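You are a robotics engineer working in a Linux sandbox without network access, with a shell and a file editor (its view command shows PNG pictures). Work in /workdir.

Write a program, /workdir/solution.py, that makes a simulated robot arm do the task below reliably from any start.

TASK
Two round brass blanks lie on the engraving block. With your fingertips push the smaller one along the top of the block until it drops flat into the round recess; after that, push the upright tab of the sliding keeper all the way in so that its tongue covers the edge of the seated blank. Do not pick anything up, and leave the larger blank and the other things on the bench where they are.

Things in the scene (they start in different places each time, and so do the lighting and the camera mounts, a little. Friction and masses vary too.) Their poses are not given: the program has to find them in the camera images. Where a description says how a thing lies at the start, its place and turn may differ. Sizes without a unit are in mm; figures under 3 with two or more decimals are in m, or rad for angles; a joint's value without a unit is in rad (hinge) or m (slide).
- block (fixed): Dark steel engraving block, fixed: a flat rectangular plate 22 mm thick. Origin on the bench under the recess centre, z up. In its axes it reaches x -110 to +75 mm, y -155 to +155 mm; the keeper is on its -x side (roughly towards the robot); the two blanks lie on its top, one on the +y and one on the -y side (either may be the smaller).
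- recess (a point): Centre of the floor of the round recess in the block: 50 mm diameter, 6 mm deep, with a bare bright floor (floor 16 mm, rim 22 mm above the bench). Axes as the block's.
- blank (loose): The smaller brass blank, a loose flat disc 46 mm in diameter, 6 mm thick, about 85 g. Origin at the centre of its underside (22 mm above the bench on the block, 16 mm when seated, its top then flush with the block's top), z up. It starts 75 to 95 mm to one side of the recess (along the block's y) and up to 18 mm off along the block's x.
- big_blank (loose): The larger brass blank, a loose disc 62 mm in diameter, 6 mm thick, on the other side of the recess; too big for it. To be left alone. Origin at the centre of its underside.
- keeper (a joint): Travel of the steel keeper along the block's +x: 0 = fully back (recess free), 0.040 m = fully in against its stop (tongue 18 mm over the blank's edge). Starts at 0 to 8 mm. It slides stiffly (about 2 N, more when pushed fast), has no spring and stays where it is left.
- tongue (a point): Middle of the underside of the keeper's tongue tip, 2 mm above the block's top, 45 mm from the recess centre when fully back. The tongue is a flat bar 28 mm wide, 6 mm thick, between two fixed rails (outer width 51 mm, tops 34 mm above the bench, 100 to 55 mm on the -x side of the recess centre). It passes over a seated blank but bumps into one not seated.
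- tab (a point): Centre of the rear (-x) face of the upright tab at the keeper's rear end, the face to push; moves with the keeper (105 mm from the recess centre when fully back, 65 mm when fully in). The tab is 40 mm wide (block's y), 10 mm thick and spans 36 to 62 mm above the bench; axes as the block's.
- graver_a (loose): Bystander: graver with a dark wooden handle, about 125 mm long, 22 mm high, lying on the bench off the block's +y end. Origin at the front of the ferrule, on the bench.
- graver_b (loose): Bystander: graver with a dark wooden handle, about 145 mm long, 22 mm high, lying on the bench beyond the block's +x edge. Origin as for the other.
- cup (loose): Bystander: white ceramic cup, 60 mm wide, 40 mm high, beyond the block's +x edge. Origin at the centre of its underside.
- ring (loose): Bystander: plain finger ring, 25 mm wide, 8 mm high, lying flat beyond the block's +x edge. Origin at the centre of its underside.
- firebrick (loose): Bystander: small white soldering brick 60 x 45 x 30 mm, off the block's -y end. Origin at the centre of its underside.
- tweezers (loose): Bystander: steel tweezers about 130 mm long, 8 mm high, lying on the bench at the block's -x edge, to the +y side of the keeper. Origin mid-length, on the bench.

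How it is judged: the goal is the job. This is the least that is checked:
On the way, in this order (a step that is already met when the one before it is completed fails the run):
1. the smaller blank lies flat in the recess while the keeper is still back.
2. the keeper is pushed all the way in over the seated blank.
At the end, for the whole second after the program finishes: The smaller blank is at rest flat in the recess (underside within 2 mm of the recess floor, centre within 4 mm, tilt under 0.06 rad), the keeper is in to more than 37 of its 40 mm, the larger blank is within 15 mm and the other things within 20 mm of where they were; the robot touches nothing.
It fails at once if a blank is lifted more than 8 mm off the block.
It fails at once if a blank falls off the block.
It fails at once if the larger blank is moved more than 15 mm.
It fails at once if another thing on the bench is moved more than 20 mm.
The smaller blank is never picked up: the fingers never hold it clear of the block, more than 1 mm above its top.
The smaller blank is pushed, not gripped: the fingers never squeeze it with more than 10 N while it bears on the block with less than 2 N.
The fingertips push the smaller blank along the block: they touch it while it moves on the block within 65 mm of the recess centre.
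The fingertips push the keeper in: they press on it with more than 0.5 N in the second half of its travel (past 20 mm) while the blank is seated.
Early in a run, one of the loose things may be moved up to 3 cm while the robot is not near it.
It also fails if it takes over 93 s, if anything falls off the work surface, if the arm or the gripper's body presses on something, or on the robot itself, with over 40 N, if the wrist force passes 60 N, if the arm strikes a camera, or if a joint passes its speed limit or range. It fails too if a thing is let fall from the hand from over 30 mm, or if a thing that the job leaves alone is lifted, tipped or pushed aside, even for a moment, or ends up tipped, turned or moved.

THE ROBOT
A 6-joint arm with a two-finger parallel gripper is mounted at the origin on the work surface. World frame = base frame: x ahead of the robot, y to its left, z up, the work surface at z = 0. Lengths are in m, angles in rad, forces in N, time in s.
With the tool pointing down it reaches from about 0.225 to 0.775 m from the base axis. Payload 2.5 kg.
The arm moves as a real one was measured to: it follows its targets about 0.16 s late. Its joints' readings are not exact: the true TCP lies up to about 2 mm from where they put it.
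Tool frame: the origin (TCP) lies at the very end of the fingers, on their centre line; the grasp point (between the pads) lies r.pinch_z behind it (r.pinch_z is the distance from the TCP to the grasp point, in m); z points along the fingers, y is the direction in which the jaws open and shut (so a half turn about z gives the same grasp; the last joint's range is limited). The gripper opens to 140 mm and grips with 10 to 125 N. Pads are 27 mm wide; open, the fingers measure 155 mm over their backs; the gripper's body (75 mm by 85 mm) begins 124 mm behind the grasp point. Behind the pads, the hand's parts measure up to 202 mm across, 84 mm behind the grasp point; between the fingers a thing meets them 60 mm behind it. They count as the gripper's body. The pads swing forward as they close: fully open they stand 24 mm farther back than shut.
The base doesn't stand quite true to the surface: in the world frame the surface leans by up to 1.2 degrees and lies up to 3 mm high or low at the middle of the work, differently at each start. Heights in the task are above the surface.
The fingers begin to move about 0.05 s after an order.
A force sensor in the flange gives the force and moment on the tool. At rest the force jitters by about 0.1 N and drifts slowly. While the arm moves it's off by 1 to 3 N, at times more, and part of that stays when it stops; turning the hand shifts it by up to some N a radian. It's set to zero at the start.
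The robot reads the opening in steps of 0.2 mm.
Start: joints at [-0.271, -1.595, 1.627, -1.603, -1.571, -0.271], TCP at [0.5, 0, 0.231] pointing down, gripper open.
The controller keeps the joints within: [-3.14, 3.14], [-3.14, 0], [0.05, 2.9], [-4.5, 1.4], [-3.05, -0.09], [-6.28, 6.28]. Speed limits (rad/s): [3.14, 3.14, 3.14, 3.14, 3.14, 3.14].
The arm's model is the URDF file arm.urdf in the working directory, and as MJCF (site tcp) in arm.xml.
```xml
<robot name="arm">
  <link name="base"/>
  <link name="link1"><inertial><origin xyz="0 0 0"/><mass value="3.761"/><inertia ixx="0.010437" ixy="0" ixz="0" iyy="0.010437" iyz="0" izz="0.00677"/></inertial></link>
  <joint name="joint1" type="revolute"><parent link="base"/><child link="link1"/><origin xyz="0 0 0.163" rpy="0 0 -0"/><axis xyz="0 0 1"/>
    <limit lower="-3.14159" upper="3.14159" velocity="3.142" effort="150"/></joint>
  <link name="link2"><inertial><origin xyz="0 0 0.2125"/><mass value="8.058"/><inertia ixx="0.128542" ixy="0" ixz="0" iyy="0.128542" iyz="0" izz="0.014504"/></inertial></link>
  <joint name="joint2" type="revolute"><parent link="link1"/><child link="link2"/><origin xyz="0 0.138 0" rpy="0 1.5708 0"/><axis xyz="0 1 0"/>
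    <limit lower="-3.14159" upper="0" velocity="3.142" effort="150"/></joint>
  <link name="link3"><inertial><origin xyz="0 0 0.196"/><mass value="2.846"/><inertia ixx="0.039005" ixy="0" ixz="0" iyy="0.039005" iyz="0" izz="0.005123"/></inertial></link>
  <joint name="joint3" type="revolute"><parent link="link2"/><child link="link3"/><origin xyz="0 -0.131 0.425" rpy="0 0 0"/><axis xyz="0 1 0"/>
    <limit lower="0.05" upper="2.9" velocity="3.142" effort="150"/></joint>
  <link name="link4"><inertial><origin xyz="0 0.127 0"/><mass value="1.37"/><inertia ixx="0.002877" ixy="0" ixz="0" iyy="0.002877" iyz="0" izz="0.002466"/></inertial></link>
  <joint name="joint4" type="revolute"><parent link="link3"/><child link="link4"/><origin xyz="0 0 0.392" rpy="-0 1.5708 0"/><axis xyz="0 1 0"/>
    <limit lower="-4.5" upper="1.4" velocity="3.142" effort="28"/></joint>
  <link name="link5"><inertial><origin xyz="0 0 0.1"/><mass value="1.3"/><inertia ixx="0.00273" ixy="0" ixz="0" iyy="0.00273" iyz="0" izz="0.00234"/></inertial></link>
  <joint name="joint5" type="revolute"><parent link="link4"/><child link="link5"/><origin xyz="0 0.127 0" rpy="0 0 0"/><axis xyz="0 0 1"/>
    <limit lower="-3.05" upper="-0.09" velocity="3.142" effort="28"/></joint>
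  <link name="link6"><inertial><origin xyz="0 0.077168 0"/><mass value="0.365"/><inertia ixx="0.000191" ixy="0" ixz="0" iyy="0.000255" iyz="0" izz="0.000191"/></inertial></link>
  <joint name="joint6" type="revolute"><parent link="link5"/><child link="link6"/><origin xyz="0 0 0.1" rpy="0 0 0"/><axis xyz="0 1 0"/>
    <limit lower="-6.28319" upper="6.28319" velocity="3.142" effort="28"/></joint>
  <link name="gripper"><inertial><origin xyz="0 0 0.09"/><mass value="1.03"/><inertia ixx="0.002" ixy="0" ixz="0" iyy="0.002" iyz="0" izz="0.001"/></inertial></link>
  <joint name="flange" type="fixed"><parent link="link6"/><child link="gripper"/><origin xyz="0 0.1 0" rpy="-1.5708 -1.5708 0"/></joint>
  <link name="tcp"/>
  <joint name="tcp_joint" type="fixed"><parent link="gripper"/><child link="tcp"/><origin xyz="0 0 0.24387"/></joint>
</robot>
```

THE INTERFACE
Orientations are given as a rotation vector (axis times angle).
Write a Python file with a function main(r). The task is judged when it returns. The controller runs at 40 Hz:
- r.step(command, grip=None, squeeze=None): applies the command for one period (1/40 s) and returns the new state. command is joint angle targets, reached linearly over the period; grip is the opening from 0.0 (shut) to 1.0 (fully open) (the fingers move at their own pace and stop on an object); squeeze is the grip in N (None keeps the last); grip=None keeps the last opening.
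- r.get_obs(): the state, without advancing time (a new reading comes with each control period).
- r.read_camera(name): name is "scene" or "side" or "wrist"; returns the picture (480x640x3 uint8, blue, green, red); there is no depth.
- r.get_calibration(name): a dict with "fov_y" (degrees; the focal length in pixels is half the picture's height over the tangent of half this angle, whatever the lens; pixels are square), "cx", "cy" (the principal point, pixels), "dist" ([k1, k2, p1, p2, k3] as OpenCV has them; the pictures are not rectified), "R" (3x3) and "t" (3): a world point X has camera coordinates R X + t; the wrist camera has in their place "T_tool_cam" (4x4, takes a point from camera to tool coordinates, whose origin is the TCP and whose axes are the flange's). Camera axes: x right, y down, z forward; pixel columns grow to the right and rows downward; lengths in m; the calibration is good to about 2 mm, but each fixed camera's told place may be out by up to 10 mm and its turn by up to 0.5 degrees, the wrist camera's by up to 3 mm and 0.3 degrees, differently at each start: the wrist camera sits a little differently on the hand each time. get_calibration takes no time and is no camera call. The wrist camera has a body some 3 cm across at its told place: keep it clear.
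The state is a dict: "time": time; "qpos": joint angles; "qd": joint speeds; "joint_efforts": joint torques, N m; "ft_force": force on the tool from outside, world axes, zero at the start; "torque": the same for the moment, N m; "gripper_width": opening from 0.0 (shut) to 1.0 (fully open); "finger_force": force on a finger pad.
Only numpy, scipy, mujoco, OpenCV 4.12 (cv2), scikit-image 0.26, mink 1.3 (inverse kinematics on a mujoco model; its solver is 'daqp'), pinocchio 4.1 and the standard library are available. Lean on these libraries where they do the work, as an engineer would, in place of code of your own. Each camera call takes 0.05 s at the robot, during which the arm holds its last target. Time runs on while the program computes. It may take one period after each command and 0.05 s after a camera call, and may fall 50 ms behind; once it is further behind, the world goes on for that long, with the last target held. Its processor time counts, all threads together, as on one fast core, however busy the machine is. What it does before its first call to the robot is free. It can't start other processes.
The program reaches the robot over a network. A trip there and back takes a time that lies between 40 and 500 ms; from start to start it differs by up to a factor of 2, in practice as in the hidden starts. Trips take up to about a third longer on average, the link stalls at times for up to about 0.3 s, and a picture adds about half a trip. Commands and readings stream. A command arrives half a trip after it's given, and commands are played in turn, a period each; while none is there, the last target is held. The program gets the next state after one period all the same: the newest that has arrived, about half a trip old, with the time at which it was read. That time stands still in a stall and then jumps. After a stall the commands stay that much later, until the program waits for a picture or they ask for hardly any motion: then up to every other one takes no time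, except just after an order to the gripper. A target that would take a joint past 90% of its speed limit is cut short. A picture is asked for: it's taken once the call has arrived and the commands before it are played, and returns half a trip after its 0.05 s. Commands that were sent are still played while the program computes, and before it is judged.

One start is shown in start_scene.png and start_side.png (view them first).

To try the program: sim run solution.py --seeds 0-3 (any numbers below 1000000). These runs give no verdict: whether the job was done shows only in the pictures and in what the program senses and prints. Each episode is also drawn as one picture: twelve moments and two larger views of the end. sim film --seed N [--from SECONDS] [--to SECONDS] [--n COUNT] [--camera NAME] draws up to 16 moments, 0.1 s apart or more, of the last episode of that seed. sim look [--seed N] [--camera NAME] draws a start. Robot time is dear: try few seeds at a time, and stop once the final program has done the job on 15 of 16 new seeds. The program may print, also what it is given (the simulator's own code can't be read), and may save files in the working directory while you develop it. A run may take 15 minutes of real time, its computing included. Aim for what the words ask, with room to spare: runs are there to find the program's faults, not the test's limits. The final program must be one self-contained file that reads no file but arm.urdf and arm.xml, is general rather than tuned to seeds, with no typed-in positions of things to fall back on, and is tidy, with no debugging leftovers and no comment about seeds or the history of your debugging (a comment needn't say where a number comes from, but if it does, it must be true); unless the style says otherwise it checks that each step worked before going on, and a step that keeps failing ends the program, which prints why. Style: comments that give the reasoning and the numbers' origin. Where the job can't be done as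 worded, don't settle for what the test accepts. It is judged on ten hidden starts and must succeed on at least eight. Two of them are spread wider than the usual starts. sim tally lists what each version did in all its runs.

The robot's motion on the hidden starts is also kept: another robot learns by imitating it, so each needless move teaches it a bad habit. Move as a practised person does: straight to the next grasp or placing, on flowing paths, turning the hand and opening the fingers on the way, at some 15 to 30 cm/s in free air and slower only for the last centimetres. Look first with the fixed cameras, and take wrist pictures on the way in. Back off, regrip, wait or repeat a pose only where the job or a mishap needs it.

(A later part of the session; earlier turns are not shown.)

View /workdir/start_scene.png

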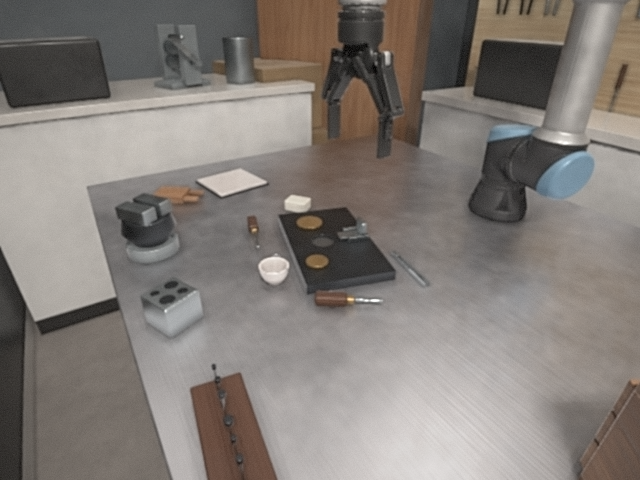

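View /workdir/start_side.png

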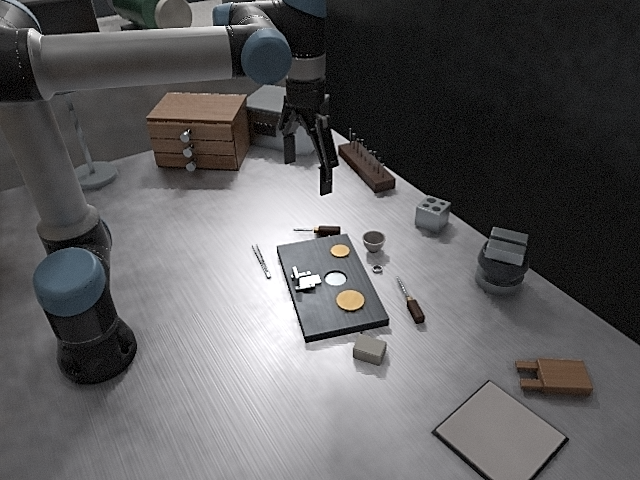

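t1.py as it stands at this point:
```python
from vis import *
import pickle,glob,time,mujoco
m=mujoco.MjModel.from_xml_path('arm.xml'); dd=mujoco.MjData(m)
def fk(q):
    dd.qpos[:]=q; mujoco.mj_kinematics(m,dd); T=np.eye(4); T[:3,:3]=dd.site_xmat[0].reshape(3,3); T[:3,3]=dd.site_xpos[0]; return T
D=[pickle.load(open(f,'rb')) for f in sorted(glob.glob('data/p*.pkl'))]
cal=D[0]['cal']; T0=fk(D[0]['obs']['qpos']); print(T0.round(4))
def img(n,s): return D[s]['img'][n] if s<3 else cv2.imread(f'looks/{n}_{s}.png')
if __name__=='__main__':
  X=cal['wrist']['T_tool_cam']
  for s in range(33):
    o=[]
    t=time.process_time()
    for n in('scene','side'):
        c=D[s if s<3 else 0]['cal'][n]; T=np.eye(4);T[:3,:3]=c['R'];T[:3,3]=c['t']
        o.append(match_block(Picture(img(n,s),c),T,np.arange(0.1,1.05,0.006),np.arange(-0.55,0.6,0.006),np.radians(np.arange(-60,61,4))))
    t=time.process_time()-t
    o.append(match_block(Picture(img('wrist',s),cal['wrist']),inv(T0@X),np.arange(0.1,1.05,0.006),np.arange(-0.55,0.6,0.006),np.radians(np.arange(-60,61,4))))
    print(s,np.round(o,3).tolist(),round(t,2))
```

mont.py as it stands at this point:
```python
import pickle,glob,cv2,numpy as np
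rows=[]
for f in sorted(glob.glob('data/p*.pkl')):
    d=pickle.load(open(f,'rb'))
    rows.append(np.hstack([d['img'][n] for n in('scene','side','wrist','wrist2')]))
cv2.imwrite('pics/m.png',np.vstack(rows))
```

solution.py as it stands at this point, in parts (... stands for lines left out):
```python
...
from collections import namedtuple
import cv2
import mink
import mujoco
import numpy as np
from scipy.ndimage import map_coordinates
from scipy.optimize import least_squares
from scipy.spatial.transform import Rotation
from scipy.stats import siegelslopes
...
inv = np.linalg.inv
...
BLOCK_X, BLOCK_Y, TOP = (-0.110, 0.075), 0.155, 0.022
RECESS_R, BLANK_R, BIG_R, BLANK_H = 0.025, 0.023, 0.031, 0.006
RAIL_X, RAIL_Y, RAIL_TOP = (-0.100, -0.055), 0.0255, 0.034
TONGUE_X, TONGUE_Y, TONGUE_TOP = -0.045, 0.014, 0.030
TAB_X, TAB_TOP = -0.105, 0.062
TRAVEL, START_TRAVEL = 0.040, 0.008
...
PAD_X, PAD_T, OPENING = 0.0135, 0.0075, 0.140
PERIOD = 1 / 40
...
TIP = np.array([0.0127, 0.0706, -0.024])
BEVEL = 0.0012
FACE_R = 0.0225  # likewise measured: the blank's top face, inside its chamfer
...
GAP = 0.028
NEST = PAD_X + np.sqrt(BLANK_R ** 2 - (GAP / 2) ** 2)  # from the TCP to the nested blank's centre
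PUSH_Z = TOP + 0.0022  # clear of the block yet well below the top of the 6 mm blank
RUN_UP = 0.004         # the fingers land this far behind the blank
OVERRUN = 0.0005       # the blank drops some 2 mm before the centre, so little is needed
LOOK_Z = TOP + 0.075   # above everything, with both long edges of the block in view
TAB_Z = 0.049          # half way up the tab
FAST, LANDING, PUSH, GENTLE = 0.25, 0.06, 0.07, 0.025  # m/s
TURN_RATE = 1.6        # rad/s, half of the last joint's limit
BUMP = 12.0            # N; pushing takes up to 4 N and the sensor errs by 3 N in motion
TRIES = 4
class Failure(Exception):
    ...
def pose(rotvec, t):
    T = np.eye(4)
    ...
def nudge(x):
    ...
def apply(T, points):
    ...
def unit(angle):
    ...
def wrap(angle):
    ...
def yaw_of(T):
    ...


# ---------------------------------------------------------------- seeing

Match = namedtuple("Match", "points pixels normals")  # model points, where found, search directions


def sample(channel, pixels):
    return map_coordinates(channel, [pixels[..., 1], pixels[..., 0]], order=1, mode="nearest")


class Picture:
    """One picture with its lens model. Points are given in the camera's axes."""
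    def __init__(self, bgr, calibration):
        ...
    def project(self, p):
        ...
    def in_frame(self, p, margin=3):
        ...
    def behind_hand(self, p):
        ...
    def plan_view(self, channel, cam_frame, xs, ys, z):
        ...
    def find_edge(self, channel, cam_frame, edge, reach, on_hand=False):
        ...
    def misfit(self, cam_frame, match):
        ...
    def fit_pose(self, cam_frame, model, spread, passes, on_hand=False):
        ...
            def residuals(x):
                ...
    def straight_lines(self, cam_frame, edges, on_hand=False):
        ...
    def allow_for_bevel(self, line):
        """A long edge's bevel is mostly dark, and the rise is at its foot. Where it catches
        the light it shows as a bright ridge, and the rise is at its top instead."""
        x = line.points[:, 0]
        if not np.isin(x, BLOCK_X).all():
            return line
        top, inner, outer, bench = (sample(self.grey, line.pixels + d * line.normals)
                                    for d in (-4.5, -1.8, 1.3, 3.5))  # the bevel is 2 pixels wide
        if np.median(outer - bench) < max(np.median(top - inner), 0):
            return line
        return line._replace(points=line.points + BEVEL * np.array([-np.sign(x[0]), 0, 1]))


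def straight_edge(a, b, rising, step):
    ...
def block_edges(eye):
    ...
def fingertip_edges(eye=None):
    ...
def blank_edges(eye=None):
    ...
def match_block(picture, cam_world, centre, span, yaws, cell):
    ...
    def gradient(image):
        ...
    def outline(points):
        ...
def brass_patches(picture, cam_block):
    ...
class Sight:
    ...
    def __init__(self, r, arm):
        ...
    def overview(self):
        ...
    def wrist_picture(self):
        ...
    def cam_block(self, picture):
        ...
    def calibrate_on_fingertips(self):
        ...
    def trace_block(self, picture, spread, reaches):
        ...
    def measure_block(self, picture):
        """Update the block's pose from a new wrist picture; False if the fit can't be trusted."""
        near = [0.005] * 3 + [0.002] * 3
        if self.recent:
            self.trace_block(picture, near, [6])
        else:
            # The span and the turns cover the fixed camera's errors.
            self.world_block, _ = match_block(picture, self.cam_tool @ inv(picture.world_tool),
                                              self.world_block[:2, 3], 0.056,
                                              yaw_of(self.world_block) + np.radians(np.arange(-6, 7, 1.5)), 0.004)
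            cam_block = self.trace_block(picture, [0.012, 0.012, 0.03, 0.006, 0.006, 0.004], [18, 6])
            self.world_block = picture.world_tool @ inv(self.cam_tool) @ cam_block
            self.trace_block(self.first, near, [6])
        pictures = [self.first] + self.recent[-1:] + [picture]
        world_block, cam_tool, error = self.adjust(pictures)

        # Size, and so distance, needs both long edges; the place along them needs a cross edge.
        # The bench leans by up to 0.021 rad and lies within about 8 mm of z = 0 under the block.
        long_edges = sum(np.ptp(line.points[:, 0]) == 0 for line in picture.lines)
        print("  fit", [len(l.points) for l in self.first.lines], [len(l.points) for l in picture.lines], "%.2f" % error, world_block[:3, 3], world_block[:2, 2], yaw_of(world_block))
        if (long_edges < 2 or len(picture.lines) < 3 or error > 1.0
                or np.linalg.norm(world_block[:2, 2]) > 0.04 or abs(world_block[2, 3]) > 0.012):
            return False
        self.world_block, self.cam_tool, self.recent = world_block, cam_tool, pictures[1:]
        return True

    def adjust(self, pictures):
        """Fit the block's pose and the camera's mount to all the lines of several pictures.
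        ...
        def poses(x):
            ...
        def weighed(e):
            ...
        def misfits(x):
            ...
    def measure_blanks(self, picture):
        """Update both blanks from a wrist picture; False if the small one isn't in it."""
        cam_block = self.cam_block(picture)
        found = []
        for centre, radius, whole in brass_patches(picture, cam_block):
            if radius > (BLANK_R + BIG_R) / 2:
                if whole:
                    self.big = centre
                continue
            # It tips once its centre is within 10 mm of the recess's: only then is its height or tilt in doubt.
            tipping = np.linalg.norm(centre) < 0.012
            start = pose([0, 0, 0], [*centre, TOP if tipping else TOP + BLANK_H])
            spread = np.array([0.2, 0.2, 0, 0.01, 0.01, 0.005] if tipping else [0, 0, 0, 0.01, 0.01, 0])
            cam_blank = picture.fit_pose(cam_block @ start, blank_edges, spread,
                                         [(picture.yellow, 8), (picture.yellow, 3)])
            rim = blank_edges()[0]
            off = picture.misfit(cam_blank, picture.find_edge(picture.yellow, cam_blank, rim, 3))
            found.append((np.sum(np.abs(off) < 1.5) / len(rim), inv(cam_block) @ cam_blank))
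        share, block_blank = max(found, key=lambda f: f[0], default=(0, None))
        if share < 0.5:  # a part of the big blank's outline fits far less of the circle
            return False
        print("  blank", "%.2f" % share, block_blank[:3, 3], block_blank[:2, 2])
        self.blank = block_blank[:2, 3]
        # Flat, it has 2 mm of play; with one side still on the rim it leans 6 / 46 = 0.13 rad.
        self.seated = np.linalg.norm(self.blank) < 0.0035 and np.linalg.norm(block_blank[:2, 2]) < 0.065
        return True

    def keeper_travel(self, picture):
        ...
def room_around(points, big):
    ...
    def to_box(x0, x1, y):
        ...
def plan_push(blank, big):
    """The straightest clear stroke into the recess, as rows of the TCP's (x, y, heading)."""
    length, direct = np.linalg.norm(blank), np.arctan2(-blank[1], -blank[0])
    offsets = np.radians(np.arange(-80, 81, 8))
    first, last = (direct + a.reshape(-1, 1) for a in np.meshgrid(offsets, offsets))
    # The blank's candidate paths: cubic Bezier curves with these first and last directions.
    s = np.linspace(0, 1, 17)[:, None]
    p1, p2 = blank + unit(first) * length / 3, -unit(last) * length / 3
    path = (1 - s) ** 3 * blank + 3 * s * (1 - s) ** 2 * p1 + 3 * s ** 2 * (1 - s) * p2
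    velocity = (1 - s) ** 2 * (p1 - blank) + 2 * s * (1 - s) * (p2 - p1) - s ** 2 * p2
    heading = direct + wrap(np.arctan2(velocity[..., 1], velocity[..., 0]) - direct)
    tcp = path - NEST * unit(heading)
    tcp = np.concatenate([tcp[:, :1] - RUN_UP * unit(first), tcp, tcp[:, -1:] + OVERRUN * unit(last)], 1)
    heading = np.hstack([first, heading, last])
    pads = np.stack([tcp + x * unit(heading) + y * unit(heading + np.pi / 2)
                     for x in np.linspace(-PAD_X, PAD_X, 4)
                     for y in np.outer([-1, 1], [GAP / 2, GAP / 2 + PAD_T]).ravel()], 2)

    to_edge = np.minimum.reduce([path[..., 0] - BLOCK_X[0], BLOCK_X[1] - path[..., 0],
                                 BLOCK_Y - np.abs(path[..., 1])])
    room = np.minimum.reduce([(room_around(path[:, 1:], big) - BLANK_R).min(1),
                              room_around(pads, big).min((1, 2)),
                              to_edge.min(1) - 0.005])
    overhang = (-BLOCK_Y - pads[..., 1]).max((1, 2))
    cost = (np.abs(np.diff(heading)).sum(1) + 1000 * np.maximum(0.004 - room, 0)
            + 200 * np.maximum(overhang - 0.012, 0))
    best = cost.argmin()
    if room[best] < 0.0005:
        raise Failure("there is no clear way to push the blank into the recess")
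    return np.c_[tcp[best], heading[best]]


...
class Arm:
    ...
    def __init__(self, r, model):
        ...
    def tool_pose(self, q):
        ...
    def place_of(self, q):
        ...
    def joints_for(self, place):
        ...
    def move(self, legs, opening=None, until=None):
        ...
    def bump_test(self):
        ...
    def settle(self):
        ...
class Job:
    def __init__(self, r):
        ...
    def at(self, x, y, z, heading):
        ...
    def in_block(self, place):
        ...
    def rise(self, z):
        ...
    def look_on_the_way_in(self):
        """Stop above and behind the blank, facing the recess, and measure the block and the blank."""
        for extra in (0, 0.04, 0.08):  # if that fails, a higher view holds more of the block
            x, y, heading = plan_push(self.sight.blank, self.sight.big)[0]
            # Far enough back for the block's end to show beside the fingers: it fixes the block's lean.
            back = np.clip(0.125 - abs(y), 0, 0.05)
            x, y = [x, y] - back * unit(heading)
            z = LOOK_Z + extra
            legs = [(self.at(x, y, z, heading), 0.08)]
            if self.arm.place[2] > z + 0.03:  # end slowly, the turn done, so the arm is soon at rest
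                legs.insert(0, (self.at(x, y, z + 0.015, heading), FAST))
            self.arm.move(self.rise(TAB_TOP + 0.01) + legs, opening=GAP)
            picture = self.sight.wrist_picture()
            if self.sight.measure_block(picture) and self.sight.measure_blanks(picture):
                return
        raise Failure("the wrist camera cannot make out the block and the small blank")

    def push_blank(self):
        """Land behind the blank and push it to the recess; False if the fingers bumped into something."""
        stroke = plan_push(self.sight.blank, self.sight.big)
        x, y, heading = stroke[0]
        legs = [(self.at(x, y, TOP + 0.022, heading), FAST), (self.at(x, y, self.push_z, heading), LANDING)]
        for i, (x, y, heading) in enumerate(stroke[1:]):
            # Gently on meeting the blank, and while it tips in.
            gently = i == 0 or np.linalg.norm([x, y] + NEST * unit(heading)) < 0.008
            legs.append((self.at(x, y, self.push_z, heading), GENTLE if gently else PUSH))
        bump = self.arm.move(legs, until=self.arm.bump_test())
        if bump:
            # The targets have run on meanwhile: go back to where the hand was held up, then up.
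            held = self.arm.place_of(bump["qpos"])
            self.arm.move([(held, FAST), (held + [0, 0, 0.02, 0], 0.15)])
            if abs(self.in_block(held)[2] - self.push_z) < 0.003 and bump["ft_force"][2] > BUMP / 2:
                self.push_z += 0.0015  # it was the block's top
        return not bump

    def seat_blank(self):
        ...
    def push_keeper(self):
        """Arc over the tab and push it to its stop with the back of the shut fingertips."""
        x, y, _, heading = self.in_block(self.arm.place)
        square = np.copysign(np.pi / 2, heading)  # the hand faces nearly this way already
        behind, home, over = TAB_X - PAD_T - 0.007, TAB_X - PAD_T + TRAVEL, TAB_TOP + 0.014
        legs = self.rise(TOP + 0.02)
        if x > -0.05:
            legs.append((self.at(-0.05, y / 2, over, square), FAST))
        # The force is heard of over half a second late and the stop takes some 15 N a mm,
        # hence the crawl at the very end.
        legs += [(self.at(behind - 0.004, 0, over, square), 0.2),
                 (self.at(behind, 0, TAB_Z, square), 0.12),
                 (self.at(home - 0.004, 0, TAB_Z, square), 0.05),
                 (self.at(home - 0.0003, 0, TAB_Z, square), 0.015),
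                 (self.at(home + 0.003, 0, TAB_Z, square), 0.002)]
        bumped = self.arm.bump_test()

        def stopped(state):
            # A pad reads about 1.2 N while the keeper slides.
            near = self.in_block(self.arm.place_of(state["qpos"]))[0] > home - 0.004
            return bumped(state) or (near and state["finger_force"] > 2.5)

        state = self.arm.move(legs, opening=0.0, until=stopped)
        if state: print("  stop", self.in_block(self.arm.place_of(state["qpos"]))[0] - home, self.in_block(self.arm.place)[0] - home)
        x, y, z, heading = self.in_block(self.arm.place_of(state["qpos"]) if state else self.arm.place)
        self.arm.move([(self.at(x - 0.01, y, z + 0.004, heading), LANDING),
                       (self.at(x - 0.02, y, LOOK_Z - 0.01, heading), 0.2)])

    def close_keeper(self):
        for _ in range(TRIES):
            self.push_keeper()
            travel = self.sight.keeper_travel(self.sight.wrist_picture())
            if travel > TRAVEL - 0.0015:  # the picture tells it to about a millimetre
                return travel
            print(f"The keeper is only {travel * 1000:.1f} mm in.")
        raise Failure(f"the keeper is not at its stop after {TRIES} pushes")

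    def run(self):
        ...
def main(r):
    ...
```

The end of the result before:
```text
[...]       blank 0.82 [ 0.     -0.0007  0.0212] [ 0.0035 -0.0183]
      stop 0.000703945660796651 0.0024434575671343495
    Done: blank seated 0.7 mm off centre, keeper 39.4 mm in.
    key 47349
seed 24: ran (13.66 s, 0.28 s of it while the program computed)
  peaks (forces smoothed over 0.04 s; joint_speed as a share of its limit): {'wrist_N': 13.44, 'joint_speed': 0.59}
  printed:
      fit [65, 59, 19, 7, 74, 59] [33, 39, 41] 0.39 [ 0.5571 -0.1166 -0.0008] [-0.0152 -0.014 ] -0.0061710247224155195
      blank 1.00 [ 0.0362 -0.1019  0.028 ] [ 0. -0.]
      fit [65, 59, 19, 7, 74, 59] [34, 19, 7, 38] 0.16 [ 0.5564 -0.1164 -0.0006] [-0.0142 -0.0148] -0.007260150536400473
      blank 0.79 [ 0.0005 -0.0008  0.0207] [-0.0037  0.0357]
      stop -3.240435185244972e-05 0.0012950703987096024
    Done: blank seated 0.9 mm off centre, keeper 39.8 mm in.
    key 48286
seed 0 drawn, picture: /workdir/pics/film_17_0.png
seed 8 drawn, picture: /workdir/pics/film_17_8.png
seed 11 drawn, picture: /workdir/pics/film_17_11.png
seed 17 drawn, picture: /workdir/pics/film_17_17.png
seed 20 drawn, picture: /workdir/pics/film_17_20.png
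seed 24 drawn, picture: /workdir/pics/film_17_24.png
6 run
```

```bash
cd /workdir; python3 - <<'EOF'
import pickle,cv2,numpy as np,glob
rows=[]
for f in sorted(glob.glob('data/v2*'))+['data/tb_45684.pkl','data/tb_49793.pkl']:
    P=pickle.load(open(f,'rb'))['pics']
    g=lambda im:(255*(im/255.)**.7).astype(np.uint8)
    a=cv2.resize(g(P[-2][1][150:310,170:360]),None,fx=2,fy=2,interpolation=cv2.INTER_CUBIC)
    b=cv2.resize(g(P[-1][1][180:340,70:480]),None,fx=2,fy=2,interpolation=cv2.INTER_CUBIC)
    cv2.putText(a,f[5:-4],(5,20),0,.7,(0,255,255),2); rows.append(np.hstack([a,b]))
cv2.imwrite('pics/m.png',np.hstack([np.vstack(rows[:4]),np.vstack(rows[4:])]))
EOF
```

View /workdir/pics/m.png

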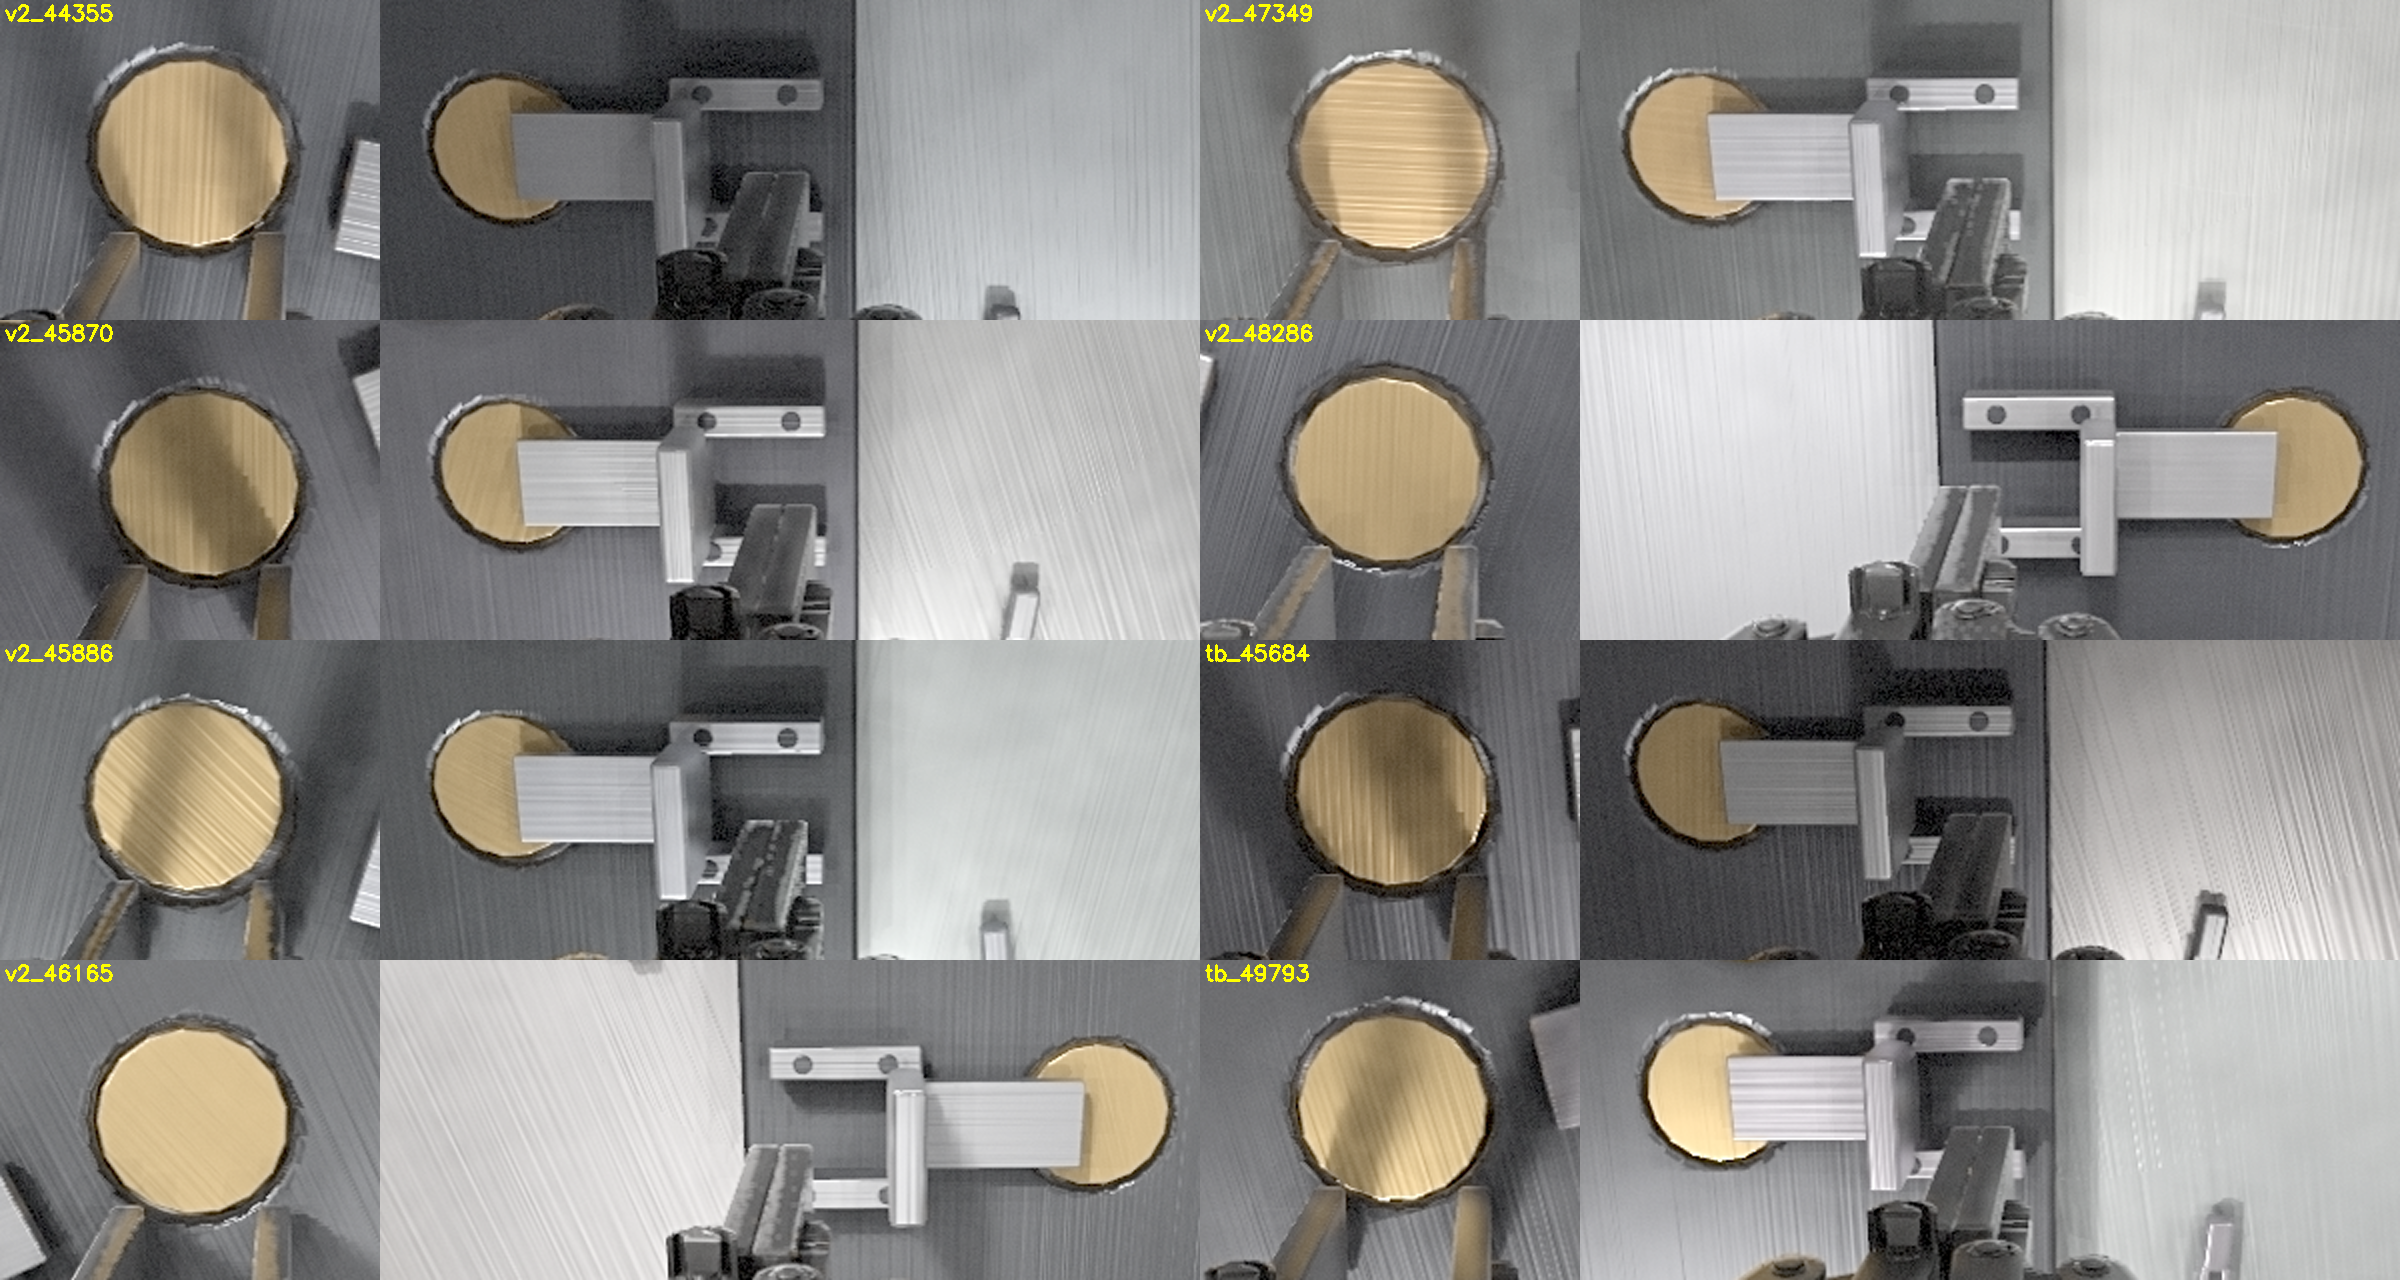

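```bash
cd /workdir; cat > t14.py <<'EOF'
from t1 import D,img,cal,T0
import solution as S, numpy as np, cv2
X=cal['wrist']['T_tool_cam']; tiles=[]
for k in range(32):
    im=img('wrist',k); p=S.Picture(im,cal['wrist']); cw=S.inv(T0@X)
    B,_=S.match_block(p,cw,np.array([.55,0]),.25,np.radians(np.arange(-30,31,2)),.004)
    T=p.fit_pose(cw@B,S.block_edges,np.array([.008,.008,.03,.006,.006,.002]),[(p.light,12),(p.light,4)])
    v,ok=p.plan_view(p.grey,T,np.arange(.1,-.12,-.001),np.arange(-.10,-.28,-.001),0.026)
    t=cv2.cvtColor((255*(v*ok/255)**.7).astype(np.uint8),cv2.COLOR_GRAY2BGR)
    cv2.line(t,(55,0),(55,220),(0,0,255)); cv2.line(t,(67,0),(67,220),(0,255,0)); cv2.putText(t,str(k),(3,16),0,.6,(0,255,255),2); tiles.append(t[:220,:180])
cv2.imwrite('pics/m.png',cv2.resize(np.vstack([np.hstack(tiles[i:i+8]) for i in range(0,32,8)]),None,fx=1.3,fy=1.3))
EOF
python3 t14.py >/dev/null
```

View /workdir/pics/m.png

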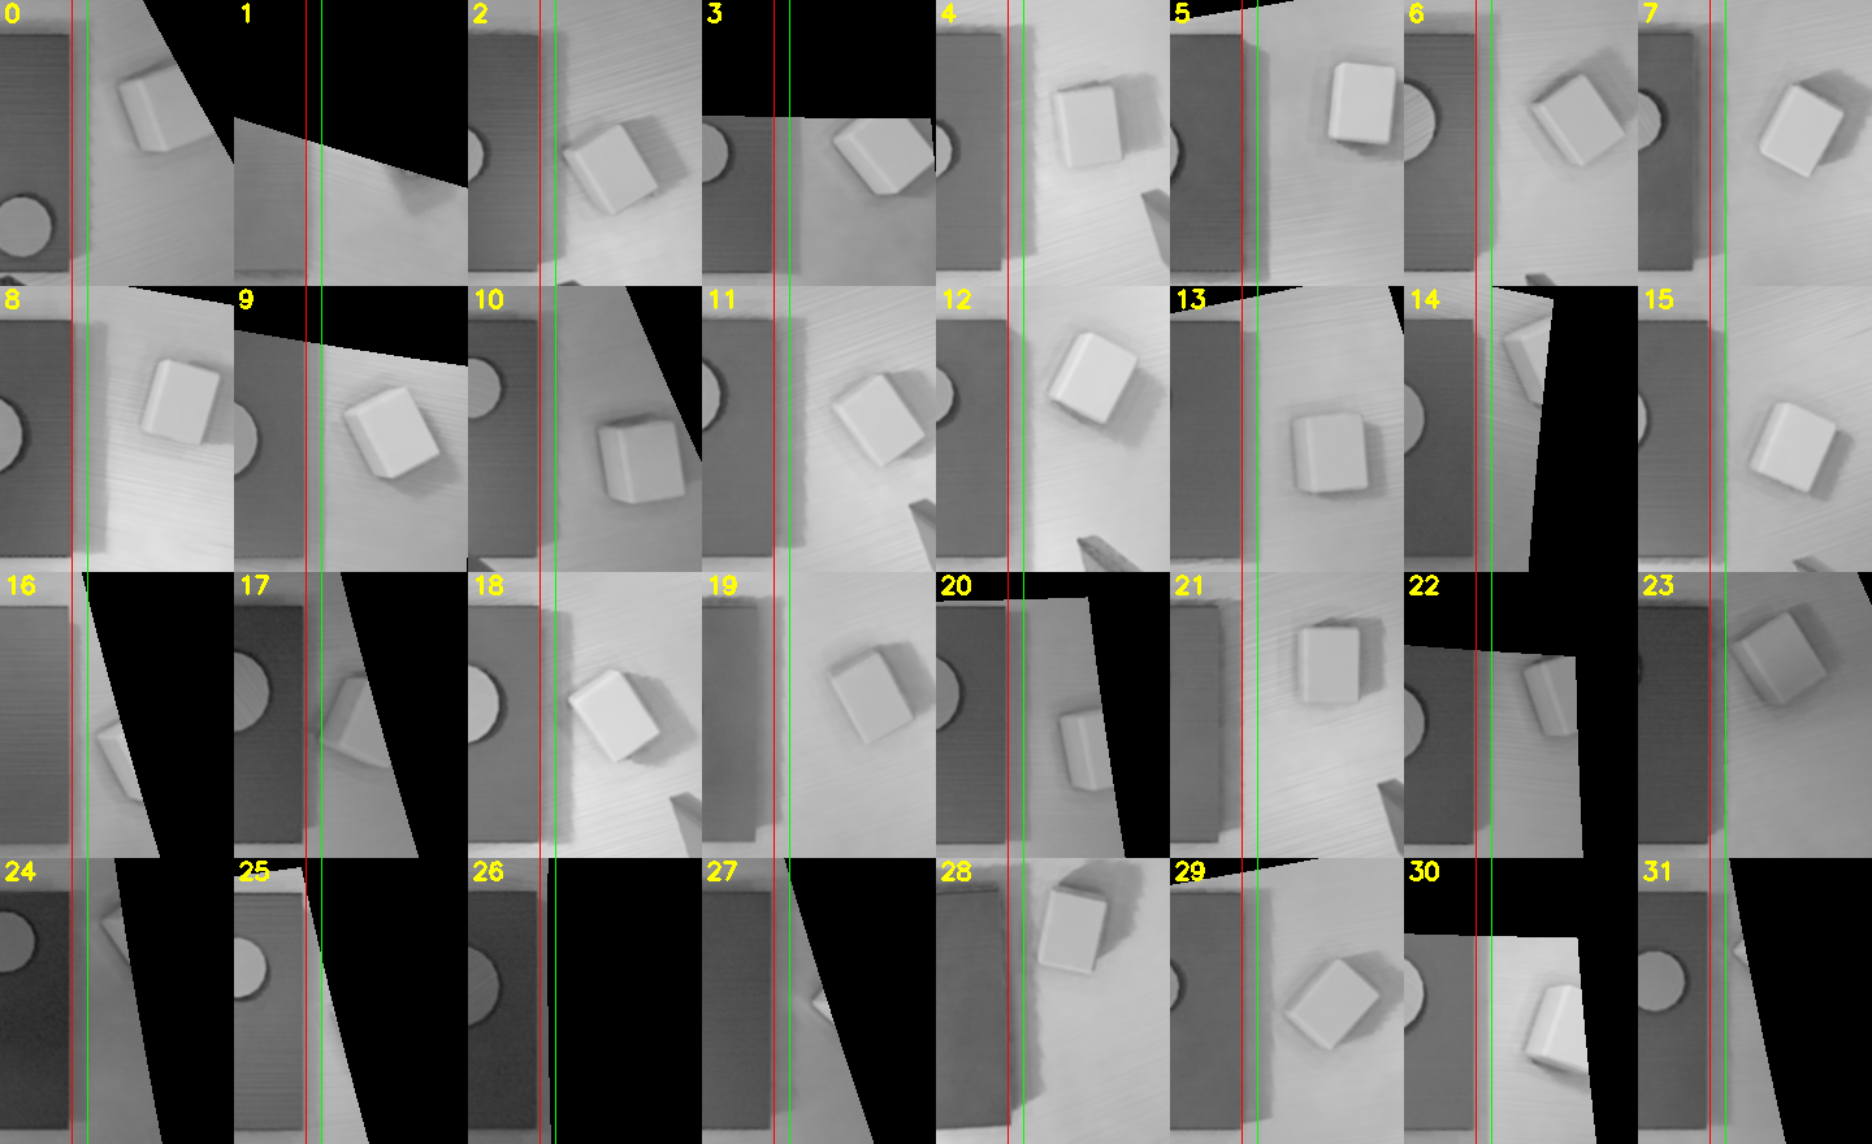

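```bash
cd /workdir; python3 - <<'EOF'
import re
s=open('solution.py').read()
def rep(a,b):
    global s
    assert s.count(a)==1,a
    s=s.replace(a,b)
s=re.sub(r'.*print\("  (fit|blank|stop)".*\n','',s)
rep("""        # Size, and so distance, needs both long edges; the place along them needs a cross edge.
        # The bench leans by up to 0.021 rad and lies within about 8 mm of z = 0 under the block.
        long_edges = sum(np.ptp(line.points[:, 0]) == 0 for line in picture.lines)
        if (long_edges < 2 or len(picture.lines) < 3 or error > 1.0
                or np.linalg.norm(world_block[:2, 2]) > 0.04 or abs(world_block[2, 3]) > 0.012):
            return False
""","""        # The distance needs both long edges; the first fit also needs a cross edge for the place along them.
        long_edges = sum(map(is_long_edge, picture.lines))
        complete = long_edges == 2 and (self.recent or len(picture.lines) > 2)
        # The bench leans by up to 0.021 rad and is up to 3 mm off in the middle; allow for error on top.
        level = np.linalg.norm(world_block[:2, 2]) < 0.04 and abs(world_block[2, 3]) < 0.012
        if not (complete and level and error < 1.0):
            return False
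""")
rep("""        x = line.points[:, 0]
        if not np.isin(x, BLOCK_X).all():
""","""        if not is_long_edge(line):
""")
rep("np.array([-np.sign(x[0]), 0, 1])","np.array([-np.sign(line.points[0, 0]), 0, 1])")
rep("def sample(channel","""def is_long_edge(line):
    return np.isin(line.points[:, 0], BLOCK_X).all()


def sample(channel""")
rep("""        # Flat, it has 2 mm of play; with one side still on the rim it leans 6 / 46 = 0.13 rad.
        self.seated = np.linalg.norm(self.blank) < 0.0035 and np.linalg.norm(block_blank[:2, 2]) < 0.065
""","""        # Flat, it has 2 mm of play. With one side still on the rim it lies farther off than that,
        # and leans towards the centre by 6 / 46 = 0.13 rad. Its place is seen to about 1 mm.
        offset = np.linalg.norm(self.blank)
        self.seated = offset < 0.0012 or (offset < 0.0035 and -block_blank[:2, 2] @ self.blank / offset < 0.065)
""")
rep("""            back = np.clip(0.125 - abs(y), 0, 0.05)
""","""            back = np.clip(0.125 - abs(y), 0, 0.05) + extra / 2
""")
rep("""        legs = [(self.at(x, y, TOP + 0.022, heading), FAST), (self.at(x, y, self.push_z, heading), LANDING)]
""","""        legs = [(self.at(x, y, TAB_TOP + 0.005, heading), FAST),  # straight down from the tab's height
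                (self.at(x, y, TOP + 0.02, heading), FAST),
                (self.at(x, y, self.push_z, heading), LANDING)]
""")
rep("home - 0.0003","home - 0.0007")
rep("""    overhang = (-BLOCK_Y - pads[..., 1]).max((1, 2))
    cost = (np.abs(np.diff(heading)).sum(1) + 1000 * np.maximum(0.004 - room, 0)
            + 200 * np.maximum(overhang - 0.012, 0))
""","""    # The brick and the cup stand higher than the fingertips, off the block's -y end and +x edge.
    # In the pictures they keep about 2 cm away, so the fingers should not stick out that far.
    overhang = np.maximum(-BLOCK_Y - pads[..., 1], pads[..., 0] - BLOCK_X[1]).max((1, 2))
    # Least turning wins, but a millimetre short of 4 mm of room counts as a radian.
    cost = (np.abs(np.diff(heading)).sum(1) + 1000 * np.maximum(0.004 - room, 0)
            + 200 * np.maximum(overhang - 0.015, 0))
""")
rep("""        self.arm.move([(self.at(x - 0.01, y, z + 0.004, heading), LANDING),
                       (self.at(x - 0.02, y, LOOK_Z - 0.01, heading), 0.2)])
""","""        self.arm.move([(self.at(x - 0.01, y, z + 0.004, heading), LANDING),
                       (self.at(x - 0.02, y, LOOK_Z - 0.01, heading), 0.2)])
        return state is not None
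""")
rep('''shut fingertips."""''','''shut fingertips.

        Ends with the hand clear above it; True if the keeper was felt to stop.
        """''')
rep("""            self.push_keeper()
""","""            felt = self.push_keeper()
""")
rep("""            if travel > TRAVEL - 0.0015:  # the picture tells it to about a millimetre
""","""            # The picture tells the travel to about 1 mm; having felt the stop leaves less doubt.
            if travel > TRAVEL - (0.002 if felt else 0.001):
""")
open('solution.py','w').write(s)
EOF
cat > t15.py <<'EOF'
import solution as S,numpy as np,cv2
im=np.full((1500,1000,3),255,np.uint8)
P=lambda p:(int(500+(p[0]+.02)*4000),int(750-p[1]*4000))
cv2.rectangle(im,P((-.11,-.155)),P((.075,.155)),(0,0,0));cv2.circle(im,P((0,0)),100,(0,0,0))
cv2.rectangle(im,P((-.105,-.0255)),P((-.055,.0255)),(0,0,0));cv2.rectangle(im,P((-.055,-.014)),P((-.037,.014)),(0,0,0))
for x in np.arange(-.09,.056,.018):
  for y in np.r_[np.arange(.03,.141,.022),-np.arange(.03,.141,.022)]:
    b=np.array([x,y]); big=np.array([0,-.075*np.sign(y)])
    if S.room_around(b,big)<S.BLANK_R: continue
    try: st=S.plan_push(b,big)
    except S.Failure: cv2.circle(im,P(b),8,(0,0,255),-1); continue
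    c=st[:,:2]+S.NEST*S.unit(st[:,2]); turn=np.abs(np.diff(st[:,2])).sum()
    cv2.polylines(im,[np.array([P(p) for p in c])],False,(0,150,0) if turn<.01 else (200,0,0),1,cv2.LINE_AA); cv2.circle(im,P(b),4,(0,0,0),-1)
    if turn>.01: cv2.putText(im,'%d'%np.degrees(turn),P(b),0,.6,(0,0,200))
cv2.imwrite('pics/m.png',im)
EOF
python3 t15.py
```

View /workdir/pics/m.png

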